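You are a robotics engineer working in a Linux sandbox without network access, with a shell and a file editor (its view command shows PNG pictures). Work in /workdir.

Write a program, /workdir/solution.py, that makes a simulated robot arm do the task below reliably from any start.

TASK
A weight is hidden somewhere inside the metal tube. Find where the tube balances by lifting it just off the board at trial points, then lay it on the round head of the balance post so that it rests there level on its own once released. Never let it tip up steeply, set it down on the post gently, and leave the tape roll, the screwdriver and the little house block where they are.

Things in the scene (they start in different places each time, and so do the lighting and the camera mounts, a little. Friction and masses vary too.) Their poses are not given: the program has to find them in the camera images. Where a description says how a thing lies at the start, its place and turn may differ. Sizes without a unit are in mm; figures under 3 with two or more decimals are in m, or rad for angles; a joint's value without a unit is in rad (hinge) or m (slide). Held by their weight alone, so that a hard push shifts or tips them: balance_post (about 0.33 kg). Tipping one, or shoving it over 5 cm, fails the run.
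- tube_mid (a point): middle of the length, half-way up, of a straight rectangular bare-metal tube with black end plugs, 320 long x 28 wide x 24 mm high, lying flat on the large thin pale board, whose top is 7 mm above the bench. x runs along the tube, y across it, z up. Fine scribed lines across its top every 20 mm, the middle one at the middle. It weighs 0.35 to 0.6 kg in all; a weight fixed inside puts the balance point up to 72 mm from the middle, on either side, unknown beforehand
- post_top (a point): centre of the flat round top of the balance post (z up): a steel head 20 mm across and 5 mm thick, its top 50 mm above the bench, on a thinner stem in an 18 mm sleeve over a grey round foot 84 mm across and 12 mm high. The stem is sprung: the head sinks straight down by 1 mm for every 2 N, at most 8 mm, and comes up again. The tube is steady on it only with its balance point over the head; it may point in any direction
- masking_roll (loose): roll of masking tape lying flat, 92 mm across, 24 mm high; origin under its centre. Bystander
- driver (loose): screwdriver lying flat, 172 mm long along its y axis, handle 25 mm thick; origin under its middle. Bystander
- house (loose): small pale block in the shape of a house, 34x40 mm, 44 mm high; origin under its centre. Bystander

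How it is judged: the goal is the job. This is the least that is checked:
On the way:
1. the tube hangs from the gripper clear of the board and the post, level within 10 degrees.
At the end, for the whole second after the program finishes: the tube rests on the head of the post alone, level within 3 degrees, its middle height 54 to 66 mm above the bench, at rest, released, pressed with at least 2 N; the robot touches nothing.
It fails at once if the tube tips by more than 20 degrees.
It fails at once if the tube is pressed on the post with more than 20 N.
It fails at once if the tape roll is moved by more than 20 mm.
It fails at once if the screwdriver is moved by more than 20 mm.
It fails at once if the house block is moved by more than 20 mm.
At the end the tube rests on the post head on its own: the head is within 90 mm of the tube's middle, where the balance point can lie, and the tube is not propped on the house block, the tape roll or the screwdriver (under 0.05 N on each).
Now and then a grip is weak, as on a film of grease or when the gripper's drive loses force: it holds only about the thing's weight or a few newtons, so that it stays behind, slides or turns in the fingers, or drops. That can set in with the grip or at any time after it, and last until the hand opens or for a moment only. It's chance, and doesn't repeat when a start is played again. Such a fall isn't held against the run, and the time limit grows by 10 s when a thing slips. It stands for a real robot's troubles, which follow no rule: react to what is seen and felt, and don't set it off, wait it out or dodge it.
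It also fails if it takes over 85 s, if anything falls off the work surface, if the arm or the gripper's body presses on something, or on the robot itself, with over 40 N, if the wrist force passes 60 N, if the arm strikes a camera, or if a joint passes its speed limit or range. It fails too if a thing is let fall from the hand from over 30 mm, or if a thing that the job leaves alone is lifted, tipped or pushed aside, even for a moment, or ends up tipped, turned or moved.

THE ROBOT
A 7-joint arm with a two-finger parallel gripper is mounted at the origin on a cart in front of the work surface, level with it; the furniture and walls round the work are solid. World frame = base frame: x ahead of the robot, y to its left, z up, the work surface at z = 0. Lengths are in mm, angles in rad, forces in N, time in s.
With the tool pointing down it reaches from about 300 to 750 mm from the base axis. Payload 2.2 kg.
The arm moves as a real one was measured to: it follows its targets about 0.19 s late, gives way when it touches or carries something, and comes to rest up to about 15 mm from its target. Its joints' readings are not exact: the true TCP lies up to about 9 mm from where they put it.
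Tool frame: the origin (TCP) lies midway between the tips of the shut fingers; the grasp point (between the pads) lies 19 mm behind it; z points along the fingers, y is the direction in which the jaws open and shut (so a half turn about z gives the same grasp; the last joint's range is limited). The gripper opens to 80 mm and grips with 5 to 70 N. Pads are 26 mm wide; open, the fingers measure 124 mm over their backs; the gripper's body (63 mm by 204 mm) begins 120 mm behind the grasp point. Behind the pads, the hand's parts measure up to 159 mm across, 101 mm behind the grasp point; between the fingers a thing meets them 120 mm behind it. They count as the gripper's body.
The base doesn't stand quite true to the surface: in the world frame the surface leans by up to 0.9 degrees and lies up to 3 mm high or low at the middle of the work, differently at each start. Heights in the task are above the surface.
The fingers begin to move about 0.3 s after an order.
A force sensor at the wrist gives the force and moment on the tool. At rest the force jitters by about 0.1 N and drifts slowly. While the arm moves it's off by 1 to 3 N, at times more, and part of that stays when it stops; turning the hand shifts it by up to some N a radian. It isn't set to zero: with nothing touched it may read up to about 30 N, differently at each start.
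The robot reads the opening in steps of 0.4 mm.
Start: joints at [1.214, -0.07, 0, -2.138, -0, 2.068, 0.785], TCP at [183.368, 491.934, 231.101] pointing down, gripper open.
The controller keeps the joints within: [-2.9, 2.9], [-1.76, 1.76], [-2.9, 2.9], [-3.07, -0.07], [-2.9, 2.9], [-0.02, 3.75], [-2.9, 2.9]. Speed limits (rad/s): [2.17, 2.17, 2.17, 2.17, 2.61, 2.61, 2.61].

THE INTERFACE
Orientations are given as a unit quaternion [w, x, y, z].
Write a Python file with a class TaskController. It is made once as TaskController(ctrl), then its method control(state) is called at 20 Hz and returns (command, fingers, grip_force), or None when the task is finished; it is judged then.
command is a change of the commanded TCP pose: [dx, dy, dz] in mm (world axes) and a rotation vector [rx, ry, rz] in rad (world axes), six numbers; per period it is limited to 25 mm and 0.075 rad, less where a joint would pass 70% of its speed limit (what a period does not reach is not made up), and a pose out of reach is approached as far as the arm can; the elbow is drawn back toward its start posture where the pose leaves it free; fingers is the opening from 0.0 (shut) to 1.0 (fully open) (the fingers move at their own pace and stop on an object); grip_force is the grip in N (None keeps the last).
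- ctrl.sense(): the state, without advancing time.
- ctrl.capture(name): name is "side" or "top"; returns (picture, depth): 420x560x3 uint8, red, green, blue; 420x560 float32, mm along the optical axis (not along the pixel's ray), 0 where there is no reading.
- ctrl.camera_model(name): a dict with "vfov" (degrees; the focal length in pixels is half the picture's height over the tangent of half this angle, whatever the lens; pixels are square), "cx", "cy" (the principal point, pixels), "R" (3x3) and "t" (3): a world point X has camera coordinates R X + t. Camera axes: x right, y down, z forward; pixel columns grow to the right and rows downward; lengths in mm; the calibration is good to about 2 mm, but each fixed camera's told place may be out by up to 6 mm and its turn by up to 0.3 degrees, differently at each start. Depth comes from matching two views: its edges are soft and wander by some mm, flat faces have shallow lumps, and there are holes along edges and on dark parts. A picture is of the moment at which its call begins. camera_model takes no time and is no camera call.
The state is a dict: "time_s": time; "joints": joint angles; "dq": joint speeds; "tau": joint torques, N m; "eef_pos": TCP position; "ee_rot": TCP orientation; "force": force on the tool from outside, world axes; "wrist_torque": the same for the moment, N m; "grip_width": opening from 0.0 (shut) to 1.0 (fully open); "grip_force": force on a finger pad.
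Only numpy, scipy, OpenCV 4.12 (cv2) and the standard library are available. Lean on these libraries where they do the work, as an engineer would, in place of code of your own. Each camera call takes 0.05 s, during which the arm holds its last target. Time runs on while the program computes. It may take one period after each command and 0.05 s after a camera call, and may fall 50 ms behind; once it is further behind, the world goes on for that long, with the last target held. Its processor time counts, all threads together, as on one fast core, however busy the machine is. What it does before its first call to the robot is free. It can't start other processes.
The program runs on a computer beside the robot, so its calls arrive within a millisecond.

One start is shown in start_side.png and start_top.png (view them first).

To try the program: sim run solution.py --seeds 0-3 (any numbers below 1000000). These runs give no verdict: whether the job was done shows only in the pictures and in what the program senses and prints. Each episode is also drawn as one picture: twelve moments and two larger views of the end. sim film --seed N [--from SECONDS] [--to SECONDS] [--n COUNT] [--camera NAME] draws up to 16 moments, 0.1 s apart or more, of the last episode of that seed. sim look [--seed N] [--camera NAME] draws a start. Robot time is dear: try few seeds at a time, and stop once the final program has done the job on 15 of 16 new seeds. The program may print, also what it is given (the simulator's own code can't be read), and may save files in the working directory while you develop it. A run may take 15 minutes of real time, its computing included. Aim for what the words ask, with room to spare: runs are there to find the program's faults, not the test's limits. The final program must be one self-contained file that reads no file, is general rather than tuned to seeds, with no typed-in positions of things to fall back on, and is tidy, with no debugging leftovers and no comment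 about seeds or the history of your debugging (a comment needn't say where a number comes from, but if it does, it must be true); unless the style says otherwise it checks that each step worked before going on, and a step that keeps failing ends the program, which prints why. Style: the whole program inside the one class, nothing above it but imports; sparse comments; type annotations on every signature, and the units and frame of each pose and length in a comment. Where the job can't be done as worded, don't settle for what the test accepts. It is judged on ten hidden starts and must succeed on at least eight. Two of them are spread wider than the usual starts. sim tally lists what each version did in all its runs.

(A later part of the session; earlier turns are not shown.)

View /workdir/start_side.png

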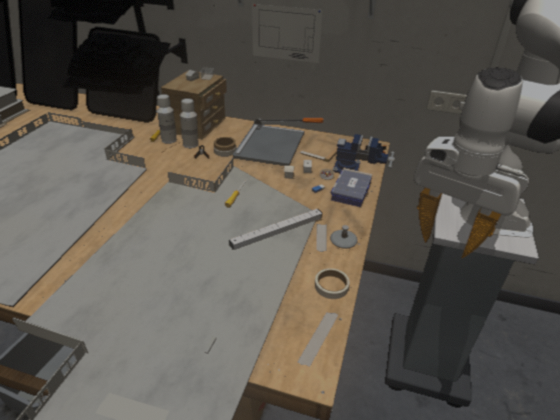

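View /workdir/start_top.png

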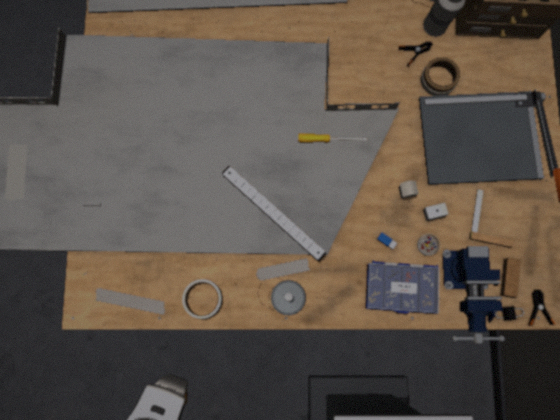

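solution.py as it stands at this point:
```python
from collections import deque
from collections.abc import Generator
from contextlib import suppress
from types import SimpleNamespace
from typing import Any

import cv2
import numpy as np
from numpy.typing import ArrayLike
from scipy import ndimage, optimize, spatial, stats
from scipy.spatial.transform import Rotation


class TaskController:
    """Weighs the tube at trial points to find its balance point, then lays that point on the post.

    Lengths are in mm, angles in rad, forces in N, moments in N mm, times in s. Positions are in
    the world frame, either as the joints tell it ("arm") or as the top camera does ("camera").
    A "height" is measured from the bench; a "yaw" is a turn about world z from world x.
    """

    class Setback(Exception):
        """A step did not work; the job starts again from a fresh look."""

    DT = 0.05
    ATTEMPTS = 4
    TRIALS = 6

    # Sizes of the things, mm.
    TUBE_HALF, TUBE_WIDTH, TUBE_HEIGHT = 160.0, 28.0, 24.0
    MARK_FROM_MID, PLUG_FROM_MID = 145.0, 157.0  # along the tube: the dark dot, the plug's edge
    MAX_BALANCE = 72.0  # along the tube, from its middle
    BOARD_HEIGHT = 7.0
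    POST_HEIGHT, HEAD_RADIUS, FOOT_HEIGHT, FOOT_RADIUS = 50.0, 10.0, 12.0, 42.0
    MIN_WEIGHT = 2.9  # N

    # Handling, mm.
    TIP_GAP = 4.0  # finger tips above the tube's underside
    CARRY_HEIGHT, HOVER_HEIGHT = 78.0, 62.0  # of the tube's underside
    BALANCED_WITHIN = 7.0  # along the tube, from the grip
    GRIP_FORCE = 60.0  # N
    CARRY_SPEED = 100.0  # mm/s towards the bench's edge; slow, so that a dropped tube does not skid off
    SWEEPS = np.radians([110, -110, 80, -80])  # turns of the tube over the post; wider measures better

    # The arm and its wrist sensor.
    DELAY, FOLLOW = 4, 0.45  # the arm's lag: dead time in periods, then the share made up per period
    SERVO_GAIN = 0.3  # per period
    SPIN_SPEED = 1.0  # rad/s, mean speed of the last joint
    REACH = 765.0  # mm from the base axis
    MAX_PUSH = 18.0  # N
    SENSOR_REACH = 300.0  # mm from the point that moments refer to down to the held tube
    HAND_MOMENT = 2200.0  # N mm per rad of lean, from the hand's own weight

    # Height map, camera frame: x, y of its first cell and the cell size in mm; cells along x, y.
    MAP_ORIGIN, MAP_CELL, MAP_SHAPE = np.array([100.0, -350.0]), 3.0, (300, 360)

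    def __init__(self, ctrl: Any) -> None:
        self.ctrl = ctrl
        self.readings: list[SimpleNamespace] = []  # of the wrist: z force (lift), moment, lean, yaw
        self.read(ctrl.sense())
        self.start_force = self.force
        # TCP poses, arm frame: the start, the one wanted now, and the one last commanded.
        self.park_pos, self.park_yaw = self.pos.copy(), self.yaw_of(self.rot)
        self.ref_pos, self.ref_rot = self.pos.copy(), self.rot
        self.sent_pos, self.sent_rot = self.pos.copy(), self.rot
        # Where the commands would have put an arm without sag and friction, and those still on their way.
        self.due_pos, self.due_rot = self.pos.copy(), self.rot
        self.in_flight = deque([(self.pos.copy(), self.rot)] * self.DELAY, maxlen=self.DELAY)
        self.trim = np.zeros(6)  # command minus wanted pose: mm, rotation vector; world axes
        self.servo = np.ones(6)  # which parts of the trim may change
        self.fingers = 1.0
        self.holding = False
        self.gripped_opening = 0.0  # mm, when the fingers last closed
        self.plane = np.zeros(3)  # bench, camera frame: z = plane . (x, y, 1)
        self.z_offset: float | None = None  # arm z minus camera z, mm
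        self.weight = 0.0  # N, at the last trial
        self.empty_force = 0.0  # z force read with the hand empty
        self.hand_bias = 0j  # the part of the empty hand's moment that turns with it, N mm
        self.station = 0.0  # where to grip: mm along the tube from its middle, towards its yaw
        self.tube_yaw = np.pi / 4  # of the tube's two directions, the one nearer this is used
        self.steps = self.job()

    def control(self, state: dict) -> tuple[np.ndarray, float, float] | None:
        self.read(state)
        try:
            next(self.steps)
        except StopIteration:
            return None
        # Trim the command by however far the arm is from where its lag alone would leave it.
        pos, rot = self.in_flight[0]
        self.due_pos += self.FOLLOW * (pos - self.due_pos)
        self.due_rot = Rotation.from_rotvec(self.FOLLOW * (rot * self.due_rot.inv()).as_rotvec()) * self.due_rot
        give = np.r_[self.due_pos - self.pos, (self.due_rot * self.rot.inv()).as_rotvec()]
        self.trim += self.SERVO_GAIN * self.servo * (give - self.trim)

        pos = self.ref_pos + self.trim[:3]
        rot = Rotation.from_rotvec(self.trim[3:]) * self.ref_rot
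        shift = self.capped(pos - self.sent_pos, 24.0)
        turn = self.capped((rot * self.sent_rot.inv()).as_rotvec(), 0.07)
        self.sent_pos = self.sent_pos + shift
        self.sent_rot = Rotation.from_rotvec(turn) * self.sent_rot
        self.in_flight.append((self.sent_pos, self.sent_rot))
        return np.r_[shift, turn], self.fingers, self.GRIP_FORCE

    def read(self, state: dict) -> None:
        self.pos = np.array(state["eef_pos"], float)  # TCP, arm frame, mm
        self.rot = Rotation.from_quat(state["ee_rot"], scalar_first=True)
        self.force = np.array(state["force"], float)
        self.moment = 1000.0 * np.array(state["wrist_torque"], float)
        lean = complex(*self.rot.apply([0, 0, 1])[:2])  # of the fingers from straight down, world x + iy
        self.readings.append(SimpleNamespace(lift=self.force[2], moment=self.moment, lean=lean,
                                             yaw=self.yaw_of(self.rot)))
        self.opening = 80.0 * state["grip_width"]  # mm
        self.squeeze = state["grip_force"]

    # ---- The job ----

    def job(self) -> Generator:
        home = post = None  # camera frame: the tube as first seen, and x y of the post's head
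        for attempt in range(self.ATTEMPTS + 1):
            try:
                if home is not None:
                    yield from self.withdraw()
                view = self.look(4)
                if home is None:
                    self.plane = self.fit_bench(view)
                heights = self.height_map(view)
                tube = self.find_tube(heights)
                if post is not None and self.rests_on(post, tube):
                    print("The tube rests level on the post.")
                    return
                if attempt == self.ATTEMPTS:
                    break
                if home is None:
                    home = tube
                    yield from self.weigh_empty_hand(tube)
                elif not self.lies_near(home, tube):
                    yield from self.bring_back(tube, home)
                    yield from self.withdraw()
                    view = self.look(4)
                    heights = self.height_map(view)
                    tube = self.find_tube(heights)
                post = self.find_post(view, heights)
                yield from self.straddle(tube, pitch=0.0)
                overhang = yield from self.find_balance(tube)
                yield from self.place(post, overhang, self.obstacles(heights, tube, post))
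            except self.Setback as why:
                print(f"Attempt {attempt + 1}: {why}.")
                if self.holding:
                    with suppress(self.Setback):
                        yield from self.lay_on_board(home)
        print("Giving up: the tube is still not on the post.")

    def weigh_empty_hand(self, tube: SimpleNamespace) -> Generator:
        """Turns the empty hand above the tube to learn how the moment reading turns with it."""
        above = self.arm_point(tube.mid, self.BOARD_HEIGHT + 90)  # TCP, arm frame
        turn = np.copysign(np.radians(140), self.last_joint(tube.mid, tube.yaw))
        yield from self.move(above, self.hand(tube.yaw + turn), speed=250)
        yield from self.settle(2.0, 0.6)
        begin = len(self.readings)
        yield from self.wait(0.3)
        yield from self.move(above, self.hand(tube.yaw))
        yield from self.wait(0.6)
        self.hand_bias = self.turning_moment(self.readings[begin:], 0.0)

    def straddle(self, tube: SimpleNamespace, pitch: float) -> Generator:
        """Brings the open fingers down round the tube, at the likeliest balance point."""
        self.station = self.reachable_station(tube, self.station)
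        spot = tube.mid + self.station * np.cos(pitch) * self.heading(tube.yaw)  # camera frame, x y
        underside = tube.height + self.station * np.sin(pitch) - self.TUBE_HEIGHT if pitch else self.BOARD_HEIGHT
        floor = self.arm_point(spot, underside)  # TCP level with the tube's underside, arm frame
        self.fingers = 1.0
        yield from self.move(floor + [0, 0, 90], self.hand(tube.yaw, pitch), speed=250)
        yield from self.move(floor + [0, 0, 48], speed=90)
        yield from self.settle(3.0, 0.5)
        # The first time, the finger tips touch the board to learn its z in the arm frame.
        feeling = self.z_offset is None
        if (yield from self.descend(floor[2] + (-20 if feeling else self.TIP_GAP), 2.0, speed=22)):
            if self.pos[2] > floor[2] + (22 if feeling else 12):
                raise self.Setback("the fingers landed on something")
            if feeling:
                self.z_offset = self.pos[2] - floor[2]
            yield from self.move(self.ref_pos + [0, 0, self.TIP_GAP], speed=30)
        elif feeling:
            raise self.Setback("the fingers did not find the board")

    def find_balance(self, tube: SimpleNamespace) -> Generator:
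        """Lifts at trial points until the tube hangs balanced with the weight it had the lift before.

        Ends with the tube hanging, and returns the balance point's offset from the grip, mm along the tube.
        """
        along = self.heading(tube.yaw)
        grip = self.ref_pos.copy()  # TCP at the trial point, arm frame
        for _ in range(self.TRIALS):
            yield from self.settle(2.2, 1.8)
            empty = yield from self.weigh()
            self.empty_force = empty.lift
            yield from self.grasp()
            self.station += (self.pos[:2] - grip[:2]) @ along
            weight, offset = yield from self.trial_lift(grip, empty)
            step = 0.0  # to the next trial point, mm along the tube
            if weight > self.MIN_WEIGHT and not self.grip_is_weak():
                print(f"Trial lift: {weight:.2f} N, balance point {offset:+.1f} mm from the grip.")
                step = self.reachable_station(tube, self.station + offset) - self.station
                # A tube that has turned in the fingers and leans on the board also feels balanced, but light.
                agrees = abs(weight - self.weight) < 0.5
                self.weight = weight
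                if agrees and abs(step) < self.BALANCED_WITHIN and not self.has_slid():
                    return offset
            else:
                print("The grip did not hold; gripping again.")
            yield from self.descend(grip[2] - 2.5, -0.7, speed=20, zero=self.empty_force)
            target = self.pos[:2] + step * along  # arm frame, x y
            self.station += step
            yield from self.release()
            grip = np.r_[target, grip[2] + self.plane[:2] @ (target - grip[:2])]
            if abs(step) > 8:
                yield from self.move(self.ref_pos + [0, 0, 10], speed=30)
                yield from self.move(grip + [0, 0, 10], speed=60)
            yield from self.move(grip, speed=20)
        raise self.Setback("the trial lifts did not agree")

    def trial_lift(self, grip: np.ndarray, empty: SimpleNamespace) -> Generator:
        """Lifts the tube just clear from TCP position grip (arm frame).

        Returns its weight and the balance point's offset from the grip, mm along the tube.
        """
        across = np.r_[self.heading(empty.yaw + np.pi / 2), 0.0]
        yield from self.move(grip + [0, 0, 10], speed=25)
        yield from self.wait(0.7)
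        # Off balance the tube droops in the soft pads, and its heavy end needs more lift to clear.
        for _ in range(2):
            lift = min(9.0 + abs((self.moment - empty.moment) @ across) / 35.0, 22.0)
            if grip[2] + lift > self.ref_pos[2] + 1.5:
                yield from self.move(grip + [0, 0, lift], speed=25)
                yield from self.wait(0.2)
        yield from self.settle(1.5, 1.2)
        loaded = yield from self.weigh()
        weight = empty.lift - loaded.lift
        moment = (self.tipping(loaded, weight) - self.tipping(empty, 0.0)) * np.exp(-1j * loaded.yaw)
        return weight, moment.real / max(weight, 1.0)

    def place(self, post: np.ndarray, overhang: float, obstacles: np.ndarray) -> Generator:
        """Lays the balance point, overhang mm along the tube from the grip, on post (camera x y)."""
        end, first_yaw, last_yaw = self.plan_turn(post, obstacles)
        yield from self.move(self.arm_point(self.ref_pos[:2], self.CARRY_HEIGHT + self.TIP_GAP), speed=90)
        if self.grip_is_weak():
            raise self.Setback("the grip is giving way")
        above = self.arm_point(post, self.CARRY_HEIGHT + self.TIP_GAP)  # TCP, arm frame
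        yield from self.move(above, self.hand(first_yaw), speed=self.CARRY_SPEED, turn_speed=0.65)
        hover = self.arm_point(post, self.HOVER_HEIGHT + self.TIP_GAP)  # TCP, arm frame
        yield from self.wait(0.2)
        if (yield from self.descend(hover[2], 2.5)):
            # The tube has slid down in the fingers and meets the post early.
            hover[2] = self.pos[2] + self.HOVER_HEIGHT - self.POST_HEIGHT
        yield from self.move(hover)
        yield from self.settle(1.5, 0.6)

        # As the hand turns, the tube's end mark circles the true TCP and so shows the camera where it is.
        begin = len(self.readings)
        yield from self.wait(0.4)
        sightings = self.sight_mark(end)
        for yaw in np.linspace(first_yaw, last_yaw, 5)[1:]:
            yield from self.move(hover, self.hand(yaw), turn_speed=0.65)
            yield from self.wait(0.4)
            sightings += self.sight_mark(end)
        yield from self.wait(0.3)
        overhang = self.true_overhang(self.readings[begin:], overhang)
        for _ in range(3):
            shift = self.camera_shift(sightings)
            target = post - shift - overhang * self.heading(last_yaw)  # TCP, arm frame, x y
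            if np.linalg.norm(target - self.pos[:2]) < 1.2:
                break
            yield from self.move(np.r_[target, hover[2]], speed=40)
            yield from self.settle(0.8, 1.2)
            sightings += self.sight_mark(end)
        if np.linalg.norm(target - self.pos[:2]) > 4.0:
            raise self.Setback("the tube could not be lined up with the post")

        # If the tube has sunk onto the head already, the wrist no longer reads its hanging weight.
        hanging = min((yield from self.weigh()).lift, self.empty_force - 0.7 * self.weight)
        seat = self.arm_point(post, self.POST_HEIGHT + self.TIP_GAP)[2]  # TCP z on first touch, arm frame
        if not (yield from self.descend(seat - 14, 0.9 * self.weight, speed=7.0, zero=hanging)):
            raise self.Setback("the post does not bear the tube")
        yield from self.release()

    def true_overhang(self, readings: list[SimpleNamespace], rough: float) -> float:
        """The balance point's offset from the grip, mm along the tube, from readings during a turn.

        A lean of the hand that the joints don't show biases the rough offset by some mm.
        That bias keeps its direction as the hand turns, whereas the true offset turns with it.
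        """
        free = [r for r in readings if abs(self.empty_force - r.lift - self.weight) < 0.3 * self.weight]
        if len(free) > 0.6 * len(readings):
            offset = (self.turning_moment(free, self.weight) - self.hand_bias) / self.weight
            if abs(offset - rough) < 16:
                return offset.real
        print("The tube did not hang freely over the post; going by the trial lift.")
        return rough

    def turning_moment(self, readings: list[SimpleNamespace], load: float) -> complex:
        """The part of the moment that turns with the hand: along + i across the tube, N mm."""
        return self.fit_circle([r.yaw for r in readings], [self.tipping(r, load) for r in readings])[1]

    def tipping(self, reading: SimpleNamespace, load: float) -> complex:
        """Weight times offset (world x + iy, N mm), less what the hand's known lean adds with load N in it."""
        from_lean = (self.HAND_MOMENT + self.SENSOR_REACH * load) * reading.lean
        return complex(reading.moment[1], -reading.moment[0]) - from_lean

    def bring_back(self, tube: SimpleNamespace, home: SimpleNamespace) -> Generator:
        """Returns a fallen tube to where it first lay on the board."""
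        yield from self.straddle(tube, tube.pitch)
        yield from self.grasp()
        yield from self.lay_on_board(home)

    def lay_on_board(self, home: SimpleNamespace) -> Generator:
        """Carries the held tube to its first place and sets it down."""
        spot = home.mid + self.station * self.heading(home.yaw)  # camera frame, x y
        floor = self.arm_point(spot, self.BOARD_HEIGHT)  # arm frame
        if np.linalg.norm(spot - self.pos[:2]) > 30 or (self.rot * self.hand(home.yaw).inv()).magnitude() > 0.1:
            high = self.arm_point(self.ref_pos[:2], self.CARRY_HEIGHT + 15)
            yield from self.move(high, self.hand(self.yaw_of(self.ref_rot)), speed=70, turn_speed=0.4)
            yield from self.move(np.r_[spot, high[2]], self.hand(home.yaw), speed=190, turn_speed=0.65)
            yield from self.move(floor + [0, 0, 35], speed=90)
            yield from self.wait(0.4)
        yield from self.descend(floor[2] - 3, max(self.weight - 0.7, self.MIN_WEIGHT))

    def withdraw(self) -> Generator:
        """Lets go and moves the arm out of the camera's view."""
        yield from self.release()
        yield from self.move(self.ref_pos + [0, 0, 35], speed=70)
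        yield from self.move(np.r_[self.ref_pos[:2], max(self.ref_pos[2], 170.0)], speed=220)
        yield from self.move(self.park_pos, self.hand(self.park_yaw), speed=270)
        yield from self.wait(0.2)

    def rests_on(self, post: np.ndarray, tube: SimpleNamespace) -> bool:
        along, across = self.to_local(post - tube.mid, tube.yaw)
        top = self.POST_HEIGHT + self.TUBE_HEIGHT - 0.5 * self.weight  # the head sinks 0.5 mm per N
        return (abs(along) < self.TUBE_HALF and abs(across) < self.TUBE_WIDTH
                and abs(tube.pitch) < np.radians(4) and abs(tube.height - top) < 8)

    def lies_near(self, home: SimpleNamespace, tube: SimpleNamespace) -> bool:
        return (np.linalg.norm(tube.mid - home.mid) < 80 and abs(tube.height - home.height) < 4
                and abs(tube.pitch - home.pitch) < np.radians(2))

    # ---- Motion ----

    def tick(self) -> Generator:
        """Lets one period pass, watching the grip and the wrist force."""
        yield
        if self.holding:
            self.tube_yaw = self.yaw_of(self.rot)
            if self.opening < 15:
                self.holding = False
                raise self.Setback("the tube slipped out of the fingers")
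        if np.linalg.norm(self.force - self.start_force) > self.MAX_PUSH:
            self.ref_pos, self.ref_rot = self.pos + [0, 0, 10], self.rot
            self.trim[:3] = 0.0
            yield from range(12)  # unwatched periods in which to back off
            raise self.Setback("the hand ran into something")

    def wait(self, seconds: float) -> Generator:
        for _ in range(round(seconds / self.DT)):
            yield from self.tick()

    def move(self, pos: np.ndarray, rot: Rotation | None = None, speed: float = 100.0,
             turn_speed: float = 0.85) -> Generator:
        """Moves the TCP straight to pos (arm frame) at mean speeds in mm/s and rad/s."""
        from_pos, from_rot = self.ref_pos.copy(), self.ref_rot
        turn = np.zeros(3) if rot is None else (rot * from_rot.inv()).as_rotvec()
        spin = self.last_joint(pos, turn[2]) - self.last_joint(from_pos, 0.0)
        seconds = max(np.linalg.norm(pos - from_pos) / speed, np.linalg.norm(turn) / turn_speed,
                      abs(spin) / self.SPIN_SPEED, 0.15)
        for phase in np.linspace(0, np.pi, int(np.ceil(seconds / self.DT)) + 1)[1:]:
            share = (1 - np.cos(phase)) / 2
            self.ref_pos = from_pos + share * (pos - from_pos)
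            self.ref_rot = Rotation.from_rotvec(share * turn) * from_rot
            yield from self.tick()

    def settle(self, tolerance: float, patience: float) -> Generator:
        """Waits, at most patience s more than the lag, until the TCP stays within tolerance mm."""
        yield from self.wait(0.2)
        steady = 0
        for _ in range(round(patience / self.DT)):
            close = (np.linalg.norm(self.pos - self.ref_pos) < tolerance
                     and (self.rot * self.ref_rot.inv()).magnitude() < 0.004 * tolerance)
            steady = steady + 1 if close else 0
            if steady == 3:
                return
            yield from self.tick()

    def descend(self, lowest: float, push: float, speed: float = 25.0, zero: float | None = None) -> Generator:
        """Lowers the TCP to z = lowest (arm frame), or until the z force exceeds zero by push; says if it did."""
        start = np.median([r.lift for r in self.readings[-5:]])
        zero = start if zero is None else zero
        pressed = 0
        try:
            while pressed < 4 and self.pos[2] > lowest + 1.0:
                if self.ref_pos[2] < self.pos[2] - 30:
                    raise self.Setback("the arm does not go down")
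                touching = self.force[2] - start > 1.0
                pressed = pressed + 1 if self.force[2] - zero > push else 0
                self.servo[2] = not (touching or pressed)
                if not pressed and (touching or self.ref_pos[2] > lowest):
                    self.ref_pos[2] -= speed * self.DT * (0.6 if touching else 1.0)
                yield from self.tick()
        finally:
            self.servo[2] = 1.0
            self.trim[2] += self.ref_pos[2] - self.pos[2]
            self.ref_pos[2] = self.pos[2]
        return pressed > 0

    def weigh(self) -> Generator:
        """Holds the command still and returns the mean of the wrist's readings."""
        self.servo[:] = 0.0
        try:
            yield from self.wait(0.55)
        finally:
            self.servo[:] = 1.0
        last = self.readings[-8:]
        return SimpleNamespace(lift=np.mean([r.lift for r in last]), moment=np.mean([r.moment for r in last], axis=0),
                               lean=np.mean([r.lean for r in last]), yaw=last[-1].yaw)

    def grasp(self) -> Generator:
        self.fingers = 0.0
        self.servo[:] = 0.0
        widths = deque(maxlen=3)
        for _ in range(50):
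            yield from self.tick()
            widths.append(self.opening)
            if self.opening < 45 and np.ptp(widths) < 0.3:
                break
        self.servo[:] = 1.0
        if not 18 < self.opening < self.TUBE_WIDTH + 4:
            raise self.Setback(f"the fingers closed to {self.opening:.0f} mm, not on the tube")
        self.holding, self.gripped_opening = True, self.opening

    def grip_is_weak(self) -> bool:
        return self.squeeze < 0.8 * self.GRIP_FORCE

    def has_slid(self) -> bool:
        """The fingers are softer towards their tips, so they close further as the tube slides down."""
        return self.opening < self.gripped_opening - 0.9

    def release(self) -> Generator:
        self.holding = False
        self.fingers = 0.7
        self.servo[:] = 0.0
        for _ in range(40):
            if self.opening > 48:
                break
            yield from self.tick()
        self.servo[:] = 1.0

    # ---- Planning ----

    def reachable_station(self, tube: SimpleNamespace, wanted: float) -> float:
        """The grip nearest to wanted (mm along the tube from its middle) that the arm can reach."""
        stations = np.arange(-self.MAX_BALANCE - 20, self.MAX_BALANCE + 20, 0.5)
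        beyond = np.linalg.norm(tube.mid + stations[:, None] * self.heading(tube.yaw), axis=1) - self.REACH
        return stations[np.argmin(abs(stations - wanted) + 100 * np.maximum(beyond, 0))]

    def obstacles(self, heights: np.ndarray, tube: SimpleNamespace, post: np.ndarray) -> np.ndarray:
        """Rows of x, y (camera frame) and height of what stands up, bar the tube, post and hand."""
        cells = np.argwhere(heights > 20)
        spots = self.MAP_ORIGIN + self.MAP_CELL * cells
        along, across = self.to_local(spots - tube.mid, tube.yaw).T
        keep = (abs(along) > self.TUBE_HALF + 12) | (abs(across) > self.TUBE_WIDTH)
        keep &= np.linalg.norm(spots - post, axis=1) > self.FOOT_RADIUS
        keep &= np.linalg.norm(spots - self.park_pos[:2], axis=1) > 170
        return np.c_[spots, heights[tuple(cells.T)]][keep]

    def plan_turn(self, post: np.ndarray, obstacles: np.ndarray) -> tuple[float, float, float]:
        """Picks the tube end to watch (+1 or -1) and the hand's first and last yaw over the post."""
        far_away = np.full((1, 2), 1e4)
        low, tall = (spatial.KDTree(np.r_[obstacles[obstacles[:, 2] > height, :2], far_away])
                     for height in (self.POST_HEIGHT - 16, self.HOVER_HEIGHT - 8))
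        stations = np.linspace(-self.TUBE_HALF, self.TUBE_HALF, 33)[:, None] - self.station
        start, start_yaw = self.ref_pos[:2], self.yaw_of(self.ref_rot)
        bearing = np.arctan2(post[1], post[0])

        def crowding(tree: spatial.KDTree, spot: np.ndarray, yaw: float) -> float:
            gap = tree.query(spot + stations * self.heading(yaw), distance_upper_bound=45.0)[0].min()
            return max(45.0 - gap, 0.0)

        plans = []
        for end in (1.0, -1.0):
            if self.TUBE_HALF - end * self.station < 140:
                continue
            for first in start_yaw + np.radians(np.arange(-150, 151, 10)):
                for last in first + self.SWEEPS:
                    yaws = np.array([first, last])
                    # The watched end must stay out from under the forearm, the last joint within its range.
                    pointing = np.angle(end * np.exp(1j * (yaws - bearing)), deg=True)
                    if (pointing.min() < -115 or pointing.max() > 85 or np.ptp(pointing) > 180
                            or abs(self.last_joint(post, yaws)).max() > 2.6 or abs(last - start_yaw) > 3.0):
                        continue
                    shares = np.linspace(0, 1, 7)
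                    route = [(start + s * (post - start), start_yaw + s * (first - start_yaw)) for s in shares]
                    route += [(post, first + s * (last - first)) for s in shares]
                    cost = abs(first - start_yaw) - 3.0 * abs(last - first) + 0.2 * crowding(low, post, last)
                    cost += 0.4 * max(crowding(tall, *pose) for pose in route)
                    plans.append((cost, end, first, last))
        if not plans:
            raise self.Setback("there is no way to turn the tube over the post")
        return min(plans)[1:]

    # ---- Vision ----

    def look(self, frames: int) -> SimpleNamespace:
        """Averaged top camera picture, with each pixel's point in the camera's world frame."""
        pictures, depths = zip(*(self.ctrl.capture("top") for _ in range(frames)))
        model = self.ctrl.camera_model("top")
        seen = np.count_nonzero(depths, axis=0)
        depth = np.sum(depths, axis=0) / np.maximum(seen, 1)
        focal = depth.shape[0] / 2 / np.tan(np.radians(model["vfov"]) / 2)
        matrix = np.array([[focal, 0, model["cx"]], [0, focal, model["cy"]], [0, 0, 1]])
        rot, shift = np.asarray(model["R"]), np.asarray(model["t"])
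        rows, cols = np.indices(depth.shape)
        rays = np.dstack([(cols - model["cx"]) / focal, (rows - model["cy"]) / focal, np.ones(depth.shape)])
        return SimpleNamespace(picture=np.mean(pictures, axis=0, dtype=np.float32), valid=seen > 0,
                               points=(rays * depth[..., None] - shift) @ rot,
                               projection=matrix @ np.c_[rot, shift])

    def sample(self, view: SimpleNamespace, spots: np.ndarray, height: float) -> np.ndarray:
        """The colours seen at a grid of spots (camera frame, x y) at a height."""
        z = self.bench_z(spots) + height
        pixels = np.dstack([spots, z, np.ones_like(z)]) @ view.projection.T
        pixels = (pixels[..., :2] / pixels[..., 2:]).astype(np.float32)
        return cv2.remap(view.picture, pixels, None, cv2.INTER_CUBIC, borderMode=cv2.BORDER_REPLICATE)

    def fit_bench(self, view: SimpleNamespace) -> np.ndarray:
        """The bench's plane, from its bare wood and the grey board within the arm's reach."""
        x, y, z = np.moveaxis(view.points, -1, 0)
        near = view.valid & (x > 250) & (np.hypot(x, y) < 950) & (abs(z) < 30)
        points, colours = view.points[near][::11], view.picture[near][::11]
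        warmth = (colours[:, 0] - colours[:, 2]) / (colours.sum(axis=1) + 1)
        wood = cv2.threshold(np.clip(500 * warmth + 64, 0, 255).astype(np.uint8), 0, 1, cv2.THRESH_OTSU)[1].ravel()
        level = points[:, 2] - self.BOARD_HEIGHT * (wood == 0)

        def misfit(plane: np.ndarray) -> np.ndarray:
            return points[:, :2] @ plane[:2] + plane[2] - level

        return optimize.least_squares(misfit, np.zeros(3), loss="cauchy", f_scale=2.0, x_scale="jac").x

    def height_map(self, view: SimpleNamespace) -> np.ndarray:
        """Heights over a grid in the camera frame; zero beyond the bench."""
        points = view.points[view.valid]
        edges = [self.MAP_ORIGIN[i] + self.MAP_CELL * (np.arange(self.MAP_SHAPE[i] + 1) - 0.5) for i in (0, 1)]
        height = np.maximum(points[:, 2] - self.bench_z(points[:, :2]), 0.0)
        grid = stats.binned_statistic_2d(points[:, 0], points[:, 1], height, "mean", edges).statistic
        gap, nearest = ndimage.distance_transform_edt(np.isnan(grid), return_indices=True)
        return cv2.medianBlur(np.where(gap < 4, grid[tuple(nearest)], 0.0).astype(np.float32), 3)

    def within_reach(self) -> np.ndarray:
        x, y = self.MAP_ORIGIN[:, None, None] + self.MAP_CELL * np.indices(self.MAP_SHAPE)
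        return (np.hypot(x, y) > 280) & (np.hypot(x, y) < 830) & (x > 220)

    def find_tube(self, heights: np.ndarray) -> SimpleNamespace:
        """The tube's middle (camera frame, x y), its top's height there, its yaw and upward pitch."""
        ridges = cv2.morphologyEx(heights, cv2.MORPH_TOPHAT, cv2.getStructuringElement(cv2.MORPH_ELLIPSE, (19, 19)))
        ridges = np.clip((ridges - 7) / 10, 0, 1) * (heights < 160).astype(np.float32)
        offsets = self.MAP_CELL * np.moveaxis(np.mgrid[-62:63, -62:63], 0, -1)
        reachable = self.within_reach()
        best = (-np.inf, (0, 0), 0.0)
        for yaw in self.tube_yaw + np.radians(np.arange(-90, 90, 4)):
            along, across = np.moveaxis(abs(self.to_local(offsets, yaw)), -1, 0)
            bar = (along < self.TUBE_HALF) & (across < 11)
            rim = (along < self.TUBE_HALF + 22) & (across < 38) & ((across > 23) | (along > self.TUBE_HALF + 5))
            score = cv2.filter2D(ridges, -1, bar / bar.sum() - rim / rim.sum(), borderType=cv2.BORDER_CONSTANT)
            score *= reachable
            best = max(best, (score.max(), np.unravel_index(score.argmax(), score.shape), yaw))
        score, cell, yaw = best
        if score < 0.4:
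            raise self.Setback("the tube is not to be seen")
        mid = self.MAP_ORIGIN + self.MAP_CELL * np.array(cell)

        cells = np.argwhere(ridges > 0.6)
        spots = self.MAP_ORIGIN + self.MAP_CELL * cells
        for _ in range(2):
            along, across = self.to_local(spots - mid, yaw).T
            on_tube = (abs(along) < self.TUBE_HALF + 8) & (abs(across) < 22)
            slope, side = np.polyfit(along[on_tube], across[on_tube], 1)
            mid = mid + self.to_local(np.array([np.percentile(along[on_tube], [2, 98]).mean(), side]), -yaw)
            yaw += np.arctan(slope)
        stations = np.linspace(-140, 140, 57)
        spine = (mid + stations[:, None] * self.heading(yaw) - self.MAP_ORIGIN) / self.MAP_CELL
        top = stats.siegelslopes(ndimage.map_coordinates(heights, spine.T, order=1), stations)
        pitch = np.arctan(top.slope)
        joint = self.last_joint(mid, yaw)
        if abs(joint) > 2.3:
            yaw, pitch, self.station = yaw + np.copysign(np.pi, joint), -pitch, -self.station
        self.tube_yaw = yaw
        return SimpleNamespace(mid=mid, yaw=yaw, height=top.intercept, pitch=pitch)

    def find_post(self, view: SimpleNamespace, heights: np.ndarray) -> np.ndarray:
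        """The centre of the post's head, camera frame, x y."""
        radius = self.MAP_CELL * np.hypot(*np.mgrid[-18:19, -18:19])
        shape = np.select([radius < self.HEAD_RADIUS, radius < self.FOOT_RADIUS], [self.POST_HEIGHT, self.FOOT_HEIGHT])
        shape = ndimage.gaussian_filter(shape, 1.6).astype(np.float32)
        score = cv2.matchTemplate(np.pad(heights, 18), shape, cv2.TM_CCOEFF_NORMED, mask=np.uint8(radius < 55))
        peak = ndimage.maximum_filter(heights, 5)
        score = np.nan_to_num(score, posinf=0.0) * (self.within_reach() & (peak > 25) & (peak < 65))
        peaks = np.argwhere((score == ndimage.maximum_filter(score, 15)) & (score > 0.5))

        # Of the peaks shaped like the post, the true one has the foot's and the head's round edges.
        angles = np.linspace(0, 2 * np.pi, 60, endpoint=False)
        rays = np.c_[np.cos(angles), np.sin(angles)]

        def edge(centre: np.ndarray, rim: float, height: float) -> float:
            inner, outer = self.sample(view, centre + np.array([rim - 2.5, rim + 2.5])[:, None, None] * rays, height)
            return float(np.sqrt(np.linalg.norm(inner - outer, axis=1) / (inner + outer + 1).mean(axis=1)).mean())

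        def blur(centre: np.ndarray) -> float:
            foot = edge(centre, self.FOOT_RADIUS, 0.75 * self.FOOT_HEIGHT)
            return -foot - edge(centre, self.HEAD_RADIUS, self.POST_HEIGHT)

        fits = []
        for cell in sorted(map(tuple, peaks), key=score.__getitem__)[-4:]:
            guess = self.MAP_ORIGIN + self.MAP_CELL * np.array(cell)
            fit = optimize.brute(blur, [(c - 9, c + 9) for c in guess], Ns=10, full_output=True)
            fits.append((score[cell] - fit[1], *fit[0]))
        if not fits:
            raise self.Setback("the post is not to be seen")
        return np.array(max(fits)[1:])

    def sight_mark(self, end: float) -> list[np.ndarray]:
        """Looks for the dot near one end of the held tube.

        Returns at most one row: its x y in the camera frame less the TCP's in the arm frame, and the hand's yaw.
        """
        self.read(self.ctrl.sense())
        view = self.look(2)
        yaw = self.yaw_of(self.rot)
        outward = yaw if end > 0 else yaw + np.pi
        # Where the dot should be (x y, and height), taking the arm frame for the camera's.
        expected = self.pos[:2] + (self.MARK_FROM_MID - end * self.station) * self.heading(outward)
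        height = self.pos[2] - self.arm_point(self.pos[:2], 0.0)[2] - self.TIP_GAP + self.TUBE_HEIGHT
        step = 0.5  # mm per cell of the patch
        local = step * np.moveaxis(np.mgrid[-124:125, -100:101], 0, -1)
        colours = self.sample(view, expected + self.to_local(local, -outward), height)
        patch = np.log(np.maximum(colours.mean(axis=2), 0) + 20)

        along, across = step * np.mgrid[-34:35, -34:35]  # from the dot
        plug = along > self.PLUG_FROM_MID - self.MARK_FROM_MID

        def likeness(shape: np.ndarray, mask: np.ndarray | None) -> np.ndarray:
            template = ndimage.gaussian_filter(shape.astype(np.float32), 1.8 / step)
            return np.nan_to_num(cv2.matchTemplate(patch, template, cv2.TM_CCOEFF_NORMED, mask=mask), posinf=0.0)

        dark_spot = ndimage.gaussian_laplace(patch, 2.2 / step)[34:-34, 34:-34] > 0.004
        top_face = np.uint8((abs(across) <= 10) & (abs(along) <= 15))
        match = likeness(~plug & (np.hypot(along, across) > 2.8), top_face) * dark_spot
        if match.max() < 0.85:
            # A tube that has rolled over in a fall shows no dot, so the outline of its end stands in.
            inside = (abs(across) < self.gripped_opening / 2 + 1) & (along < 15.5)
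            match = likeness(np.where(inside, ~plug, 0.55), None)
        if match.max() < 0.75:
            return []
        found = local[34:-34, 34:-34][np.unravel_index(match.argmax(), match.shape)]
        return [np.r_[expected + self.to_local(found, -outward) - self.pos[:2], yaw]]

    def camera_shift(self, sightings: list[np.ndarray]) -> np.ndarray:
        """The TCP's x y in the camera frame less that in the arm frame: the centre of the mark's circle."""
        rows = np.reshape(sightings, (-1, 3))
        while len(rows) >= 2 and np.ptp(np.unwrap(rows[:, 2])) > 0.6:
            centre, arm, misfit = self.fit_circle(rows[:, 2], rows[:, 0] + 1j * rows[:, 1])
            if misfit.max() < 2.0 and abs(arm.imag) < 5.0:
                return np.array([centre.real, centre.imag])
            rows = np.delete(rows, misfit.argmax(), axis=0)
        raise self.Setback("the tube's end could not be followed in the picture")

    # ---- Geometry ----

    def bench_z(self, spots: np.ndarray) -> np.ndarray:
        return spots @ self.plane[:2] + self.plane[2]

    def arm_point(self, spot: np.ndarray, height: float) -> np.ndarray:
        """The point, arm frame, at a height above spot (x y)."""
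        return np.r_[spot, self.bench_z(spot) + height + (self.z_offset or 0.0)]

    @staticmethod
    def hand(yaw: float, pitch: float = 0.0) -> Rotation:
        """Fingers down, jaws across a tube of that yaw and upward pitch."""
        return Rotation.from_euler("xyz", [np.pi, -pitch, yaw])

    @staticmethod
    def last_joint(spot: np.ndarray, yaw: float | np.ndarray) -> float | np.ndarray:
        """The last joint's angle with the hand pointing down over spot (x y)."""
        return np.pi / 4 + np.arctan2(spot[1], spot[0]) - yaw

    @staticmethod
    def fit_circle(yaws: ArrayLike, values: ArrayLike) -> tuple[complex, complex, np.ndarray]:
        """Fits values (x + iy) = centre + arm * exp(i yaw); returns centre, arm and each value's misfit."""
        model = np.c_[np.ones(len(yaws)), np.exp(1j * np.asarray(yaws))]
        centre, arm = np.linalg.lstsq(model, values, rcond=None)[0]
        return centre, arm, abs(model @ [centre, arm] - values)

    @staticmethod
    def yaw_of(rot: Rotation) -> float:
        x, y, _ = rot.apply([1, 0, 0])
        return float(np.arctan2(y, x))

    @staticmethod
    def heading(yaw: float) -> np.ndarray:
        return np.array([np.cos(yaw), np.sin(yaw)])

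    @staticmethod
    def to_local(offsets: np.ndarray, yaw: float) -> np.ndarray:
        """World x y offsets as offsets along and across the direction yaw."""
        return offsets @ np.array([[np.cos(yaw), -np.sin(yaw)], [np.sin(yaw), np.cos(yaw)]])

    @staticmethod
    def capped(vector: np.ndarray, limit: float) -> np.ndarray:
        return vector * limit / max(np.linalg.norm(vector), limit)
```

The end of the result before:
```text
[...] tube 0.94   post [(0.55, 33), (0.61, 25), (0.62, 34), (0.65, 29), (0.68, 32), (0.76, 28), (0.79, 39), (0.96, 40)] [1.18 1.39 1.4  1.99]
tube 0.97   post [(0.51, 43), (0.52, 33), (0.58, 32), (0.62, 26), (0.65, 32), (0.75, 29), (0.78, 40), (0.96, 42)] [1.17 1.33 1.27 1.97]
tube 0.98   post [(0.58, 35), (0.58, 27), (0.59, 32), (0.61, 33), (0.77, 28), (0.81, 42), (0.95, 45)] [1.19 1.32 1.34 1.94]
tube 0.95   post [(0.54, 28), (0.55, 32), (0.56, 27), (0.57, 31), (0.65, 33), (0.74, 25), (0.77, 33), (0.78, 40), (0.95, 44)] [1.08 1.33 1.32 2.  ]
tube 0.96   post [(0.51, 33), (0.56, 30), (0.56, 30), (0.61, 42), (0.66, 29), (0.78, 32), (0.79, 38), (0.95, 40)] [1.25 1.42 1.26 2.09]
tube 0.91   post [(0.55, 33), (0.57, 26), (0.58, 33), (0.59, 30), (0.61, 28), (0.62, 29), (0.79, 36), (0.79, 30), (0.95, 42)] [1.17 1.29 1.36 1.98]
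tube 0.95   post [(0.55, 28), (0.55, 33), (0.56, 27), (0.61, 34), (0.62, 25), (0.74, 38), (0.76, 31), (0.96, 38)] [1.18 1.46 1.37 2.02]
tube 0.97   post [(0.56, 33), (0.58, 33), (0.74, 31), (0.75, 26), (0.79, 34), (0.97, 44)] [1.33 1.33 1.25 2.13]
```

```bash
cd /workdir; sed -i 's/key=score.__getitem__)\[-4:\]/key=score.__getitem__)[-8:]/' solution.py; awk 'length>120' solution.py; sim run solution.py --seeds 1000-1007
```

```text
seed 1000: ran (54.8 s, 0.6 s of it while the program computed)
  peaks (forces smoothed over 0.04 s; joint_speed as a share of its limit): {'wrist_N': 5.17, 'joint_speed': 0.62}
  printed:
    Trial lift: 3.60 N, balance point +0.3 mm from the grip.
    Trial lift: 4.47 N, balance point +32.2 mm from the grip.
    Trial lift: 4.06 N, balance point +5.5 mm from the grip.
    The tube rests level on the post.
seed 1001: ran (50.13 s, 0.58 s of it while the program computed)
  peaks (forces smoothed over 0.04 s; joint_speed as a share of its limit): {'wrist_N': 5.89, 'joint_speed': 0.61}
  printed:
    Trial lift: 4.90 N, balance point +44.2 mm from the grip.
    Trial lift: 5.00 N, balance point +0.3 mm from the grip.
    The tube rests level on the post.
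seed 1002: ran (46.15 s, 0.6 s of it while the program computed)
  peaks (forces smoothed over 0.04 s; joint_speed as a share of its limit): {'wrist_N': 5.14, 'joint_speed': 0.62}
  printed:
    Trial lift: 4.06 N, balance point -8.2 mm from the grip.
    Trial lift: 4.24 N, balance point -0.6 mm from the grip.
    The tube rests level on the post.
seed 1003: ran (48.43 s, 0.58 s of it while the program computed)
  peaks (forces smoothed over 0.04 s; joint_speed as a share of its limit): {'wrist_N': 6.57, 'joint_speed': 0.61}
  printed:
    Trial lift: 4.43 N, balance point -37.4 mm from the grip.
    Trial lift: 4.60 N, balance point +1.0 mm from the grip.
    The tube rests level on the post.
seed 1004: ran (46.25 s, 0.55 s of it while the program computed)
  peaks (forces smoothed over 0.04 s; joint_speed as a share of its limit): {'wrist_N': 4.86, 'joint_speed': 0.6}
  printed:
    Trial lift: 3.98 N, balance point -37.0 mm from the grip.
    Trial lift: 3.83 N, balance point -2.1 mm from the grip.
    The tube rests level on the post.
seed 1005: ran (49.62 s, 0.57 s of it while the program computed)
  peaks (forces smoothed over 0.04 s; joint_speed as a share of its limit): {'wrist_N': 6.97, 'joint_speed': 0.62}
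  printed:
    Trial lift: 3.95 N, balance point -55.5 mm from the grip.
    Trial lift: 4.16 N, balance point +6.6 mm from the grip.
    The tube rests level on the post.
seed 1006: ran (47.26 s, 0.56 s of it while the program computed)
  peaks (forces smoothed over 0.04 s; joint_speed as a share of its limit): {'wrist_N': 5.41, 'joint_speed': 0.61}
  printed:
    Trial lift: 4.08 N, balance point +13.9 mm from the grip.
    Trial lift: 4.51 N, balance point +0.4 mm from the grip.
    The tube rests level on the post.
seed 1007: ran (55.85 s, 0.55 s of it while the program computed)
  peaks (forces smoothed over 0.04 s; joint_speed as a share of its limit): {'wrist_N': 8.2, 'joint_speed': 0.48}
  printed:
    Trial lift: 4.69 N, balance point -45.0 mm from the grip.
    The grip did not hold; gripping again.
    Trial lift: 4.47 N, balance point -3.2 mm from the grip.
    The tube rests level on the post.
seed 1000 drawn, picture: /workdir/pics/film_47_1000.png
seed 1001 drawn, picture: /workdir/pics/film_47_1001.png
seed 1002 drawn, picture: /workdir/pics/film_47_1002.png
seed 1003 drawn, picture: /workdir/pics/film_47_1003.png
seed 1004 drawn, picture: /workdir/pics/film_47_1004.png
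seed 1005 drawn, picture: /workdir/pics/film_47_1005.png
seed 1006 drawn, picture: /workdir/pics/film_47_1006.png
seed 1007 drawn, picture: /workdir/pics/film_47_1007.png
8 run
```

```bash
cd /workdir; sim run solution.py --seeds 1008-1015 | grep -v drawn; python3 - <<'E'
import cv2,glob,numpy as np
T=[];S=[]
for s in range(1000,1016):
    im=cv2.imread(sorted(glob.glob('pics/film_*_%d.png'%s))[-1])
    for L,c in((T,im[790:1090,130:530]),(S,cv2.resize(im[820:1000,820:1060],(400,300)))):
        c=c.copy();cv2.putText(c,str(s),(5,20),0,.6,(0,0,255),2);L.append(c)
for n,L in(('a',T),('b',S)):cv2.imwrite(n+'.png',np.vstack([np.hstack(L[i:i+4]) for i in range(0,16,4)]))
E
```

View /workdir/a.png

View /workdir/b.png

```text
seed 1008: ran (48.98 s, 0.53 s of it while the program computed)
  peaks (forces smoothed over 0.04 s; joint_speed as a share of its limit): {'wrist_N': 7.86, 'joint_speed': 0.61}
  printed:
    Trial lift: 4.62 N, balance point -50.1 mm from the grip.
    Trial lift: 4.52 N, balance point -1.4 mm from the grip.
    The tube rests level on the post.
seed 1009: ran (55.76 s, 0.56 s of it while the program computed)
  peaks (forces smoothed over 0.04 s; joint_speed as a share of its limit): {'wrist_N': 5.76, 'joint_speed': 0.61}
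  printed:
    Trial lift: 4.67 N, balance point -18.0 mm from the grip.
    Trial lift: 4.84 N, balance point +3.1 mm from the grip.
    Trial lift: 4.82 N, balance point -0.2 mm from the grip.
    The tube rests level on the post.
seed 1010: ran (58.32 s, 0.57 s of it while the program computed)
  peaks (forces smoothed over 0.04 s; joint_speed as a share of its limit): {'wrist_N': 5.78, 'joint_speed': 0.58}
  printed:
    Trial lift: 4.46 N, balance point +32.9 mm from the grip.
    The grip did not hold; gripping again.
    Trial lift: 4.28 N, balance point -1.7 mm from the grip.
    The tube rests level on the post.
seed 1011: ran (47.98 s, 0.58 s of it while the program computed)
  peaks (forces smoothed over 0.04 s; joint_speed as a share of its limit): {'wrist_N': 5.58, 'joint_speed': 0.62}
  printed:
    Trial lift: 4.36 N, balance point +0.8 mm from the grip.
    Trial lift: 4.69 N, balance point -1.3 mm from the grip.
    The tube rests level on the post.
seed 1012: ran (61.7 s, 0.55 s of it while the program computed)
  peaks (forces smoothed over 0.04 s; joint_speed as a share of its limit): {'wrist_N': 5.76, 'joint_speed': 0.62}
  printed:
    Trial lift: 4.29 N, balance point -14.1 mm from the grip.
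    Trial lift: 4.68 N, balance point -10.9 mm from the grip.
    The grip did not hold; gripping again.
    Trial lift: 4.80 N, balance point +0.3 mm from the grip.
    The tube rests level on the post.
seed 1013: ran (49.28 s, 0.57 s of it while the program computed)
  peaks (forces smoothed over 0.04 s; joint_speed as a share of its limit): {'wrist_N': 5.67, 'joint_speed': 0.61}
  printed:
    Trial lift: 4.65 N, balance point +33.4 mm from the grip.
    Trial lift: 4.80 N, balance point +1.0 mm from the grip.
    The tube rests level on the post.
seed 1014: ran (49.1 s, 0.55 s of it while the program computed)
  peaks (forces smoothed over 0.04 s; joint_speed as a share of its limit): {'wrist_N': 6.27, 'joint_speed': 0.62}
  printed:
    Trial lift: 5.26 N, balance point +33.2 mm from the grip.
    Trial lift: 5.26 N, balance point -0.5 mm from the grip.
    The tube rests level on the post.
seed 1015: ran (48.68 s, 0.53 s of it while the program computed)
  peaks (forces smoothed over 0.04 s; joint_speed as a share of its limit): {'wrist_N': 5.3, 'joint_speed': 0.62}
  printed:
    Trial lift: 4.41 N, balance point +35.7 mm from the grip.
    Trial lift: 4.51 N, balance point +1.9 mm from the grip.
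    The tube rests level on the post.
8 run
```

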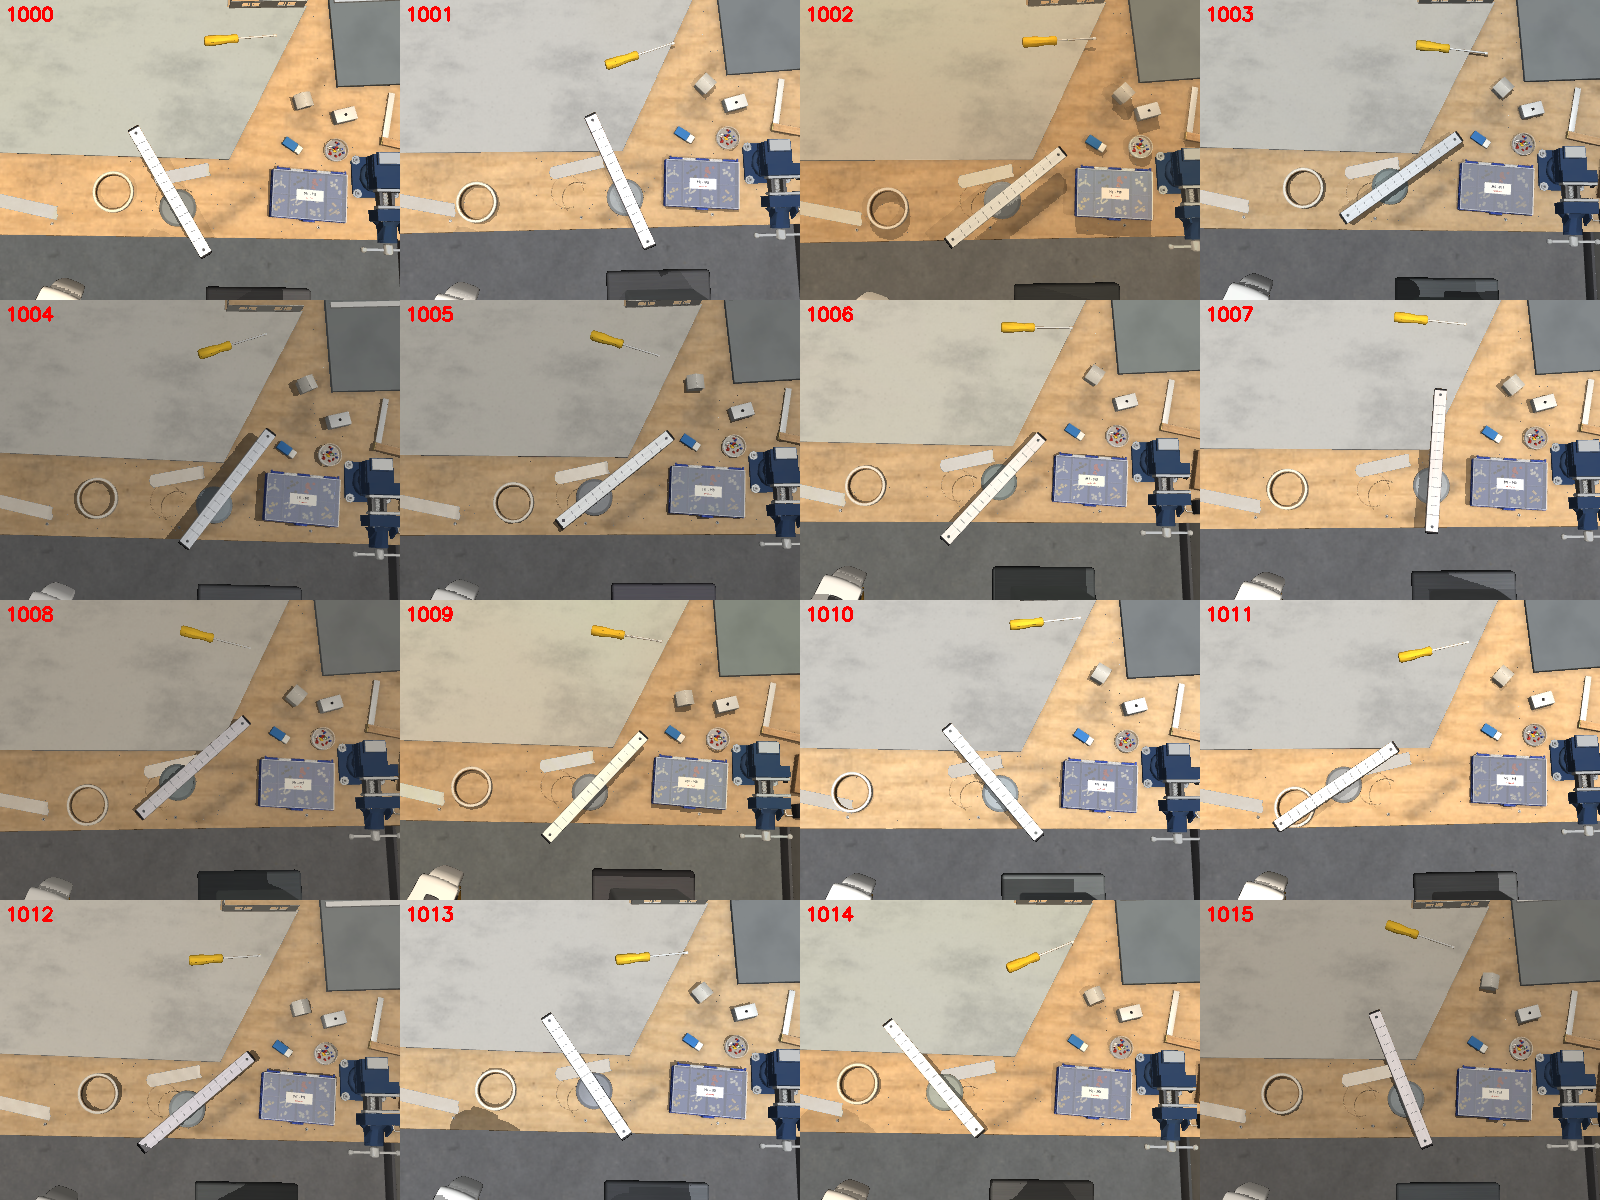

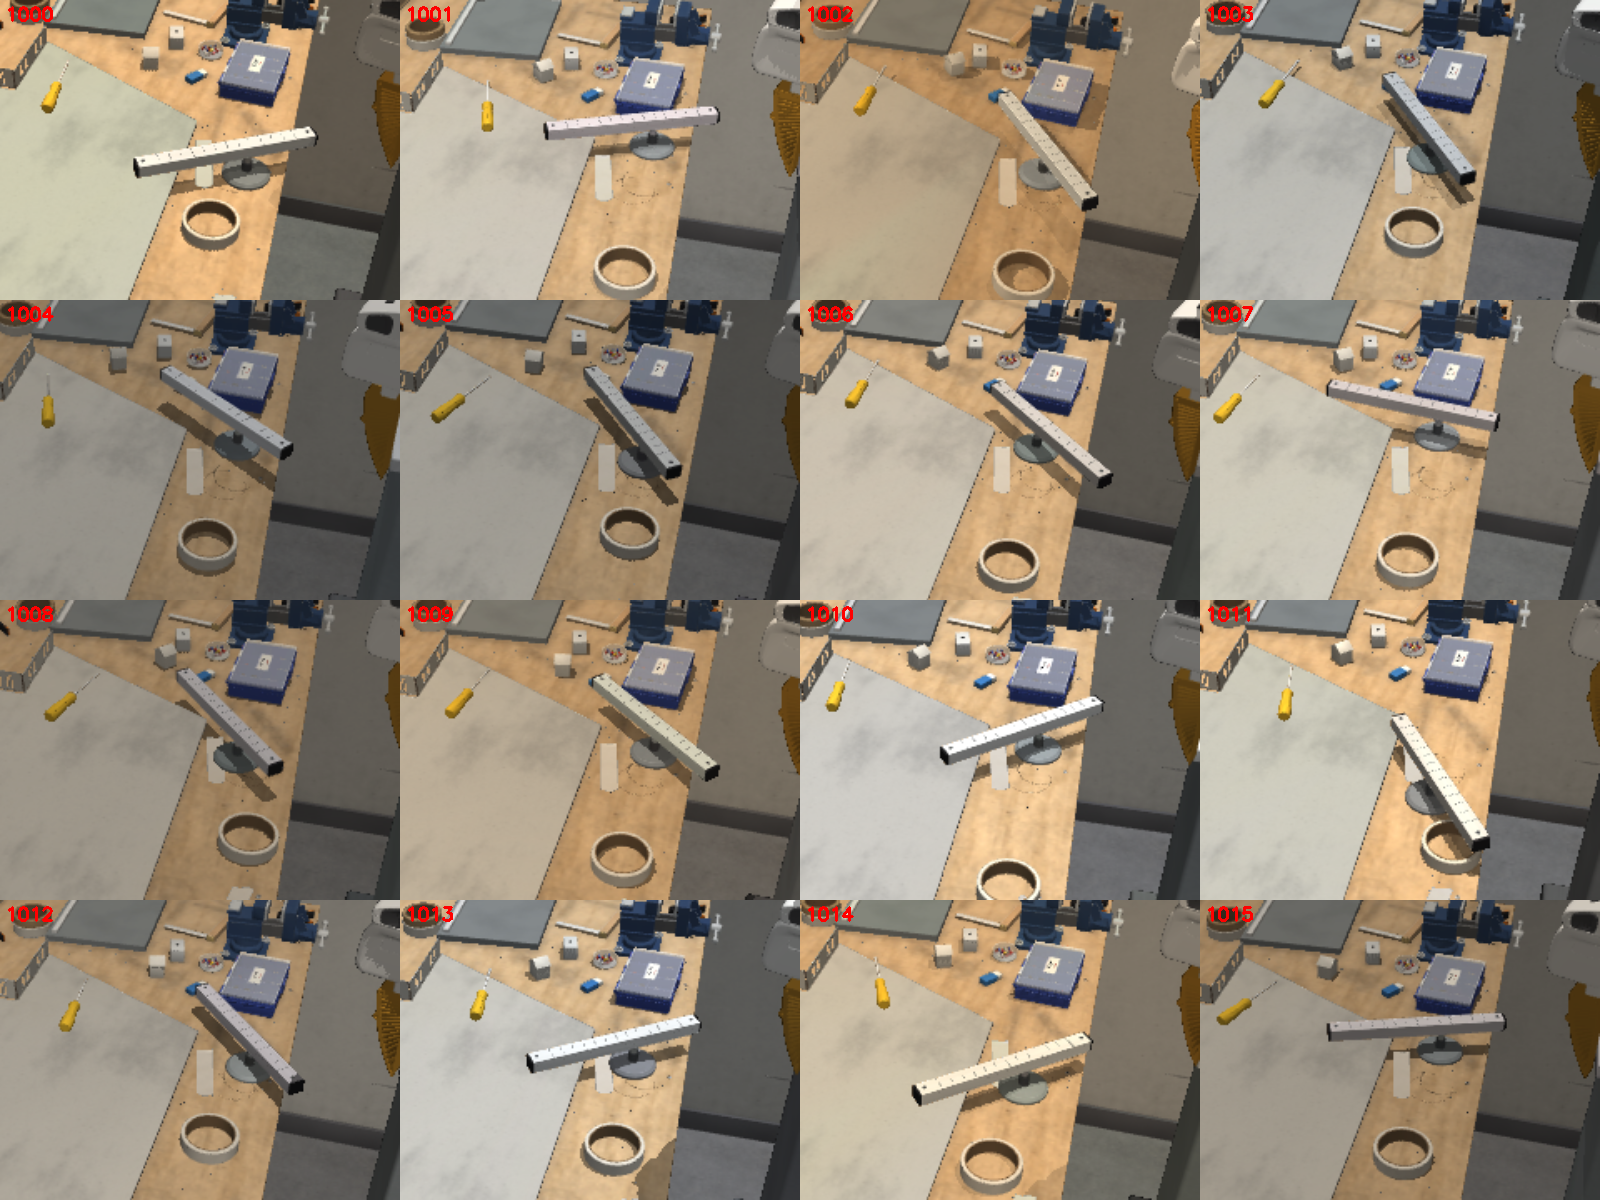

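```bash
cd /workdir; sim tally | tail -30; mkdir -p scratch; mv data a.png b.png *.txt $(ls *.py | grep -v '^solution.py$') scratch/; rm -rf __pycache__; ls; grep -n -i "seed\|open(\|lambda" solution.py; wc -l solution.py
```

```text
versions 1-3: 7 runs
version 4, dev.py: 4 runs, on seeds 3-6; peak wrist force 6 N, highest fall 0 mm, largest shift of a thing to be left alone 0 mm
version 5, dev.py: 2 runs, on seeds 3,5; peak wrist force 8 N, highest fall 0 mm, largest shift of a thing to be left alone 0 mm
version 6, dev.py: 6 runs, on seeds 7-12; peak wrist force 7 N, highest fall 1 mm, largest shift of a thing to be left alone 0 mm
version 7, dev.py: 3 runs, on seeds 8-10; peak wrist force 6 N, highest fall 0 mm, largest shift of a thing to be left alone 0 mm
version 8, dev.py: 4 runs, on seeds 5,8-10; peak wrist force 6 N, highest fall 0 mm, largest shift of a thing to be left alone 0 mm
version 9, dev.py: 2 runs, on seeds 5,8; peak wrist force 6 N, highest fall 0 mm, largest shift of a thing to be left alone 0 mm
version 10, dev.py: 2 runs, on seeds 5,8; peak wrist force 6 N, highest fall 5 mm, largest shift of a thing to be left alone 0 mm
version 11, dev.py: 5 runs, on seeds 12-16; peak wrist force 7 N, highest fall 0 mm, largest shift of a thing to be left alone 0 mm
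version 12, dev.py: 1 runs, on seeds 14; peak wrist force 6 N, highest fall 747 mm, largest shift of a thing to be left alone 0 mm
version 13, dev.py: 1 runs, on seeds 16; peak wrist force 6 N, highest fall 8 mm, largest shift of a thing to be left alone 0 mm
version 14, dev.py: 2 runs, on seeds 14-15; peak wrist force 8 N, highest fall 27 mm, largest shift of a thing to be left alone 8 mm
version 15, solution.py as it stands: 16 runs, on seeds 1000-1015; peak wrist force 8 N, highest fall 0 mm, largest shift of a thing to be left alone 0 mm
pics
scratch
solution.py
start_side.png
start_top.png
715 solution.py
```

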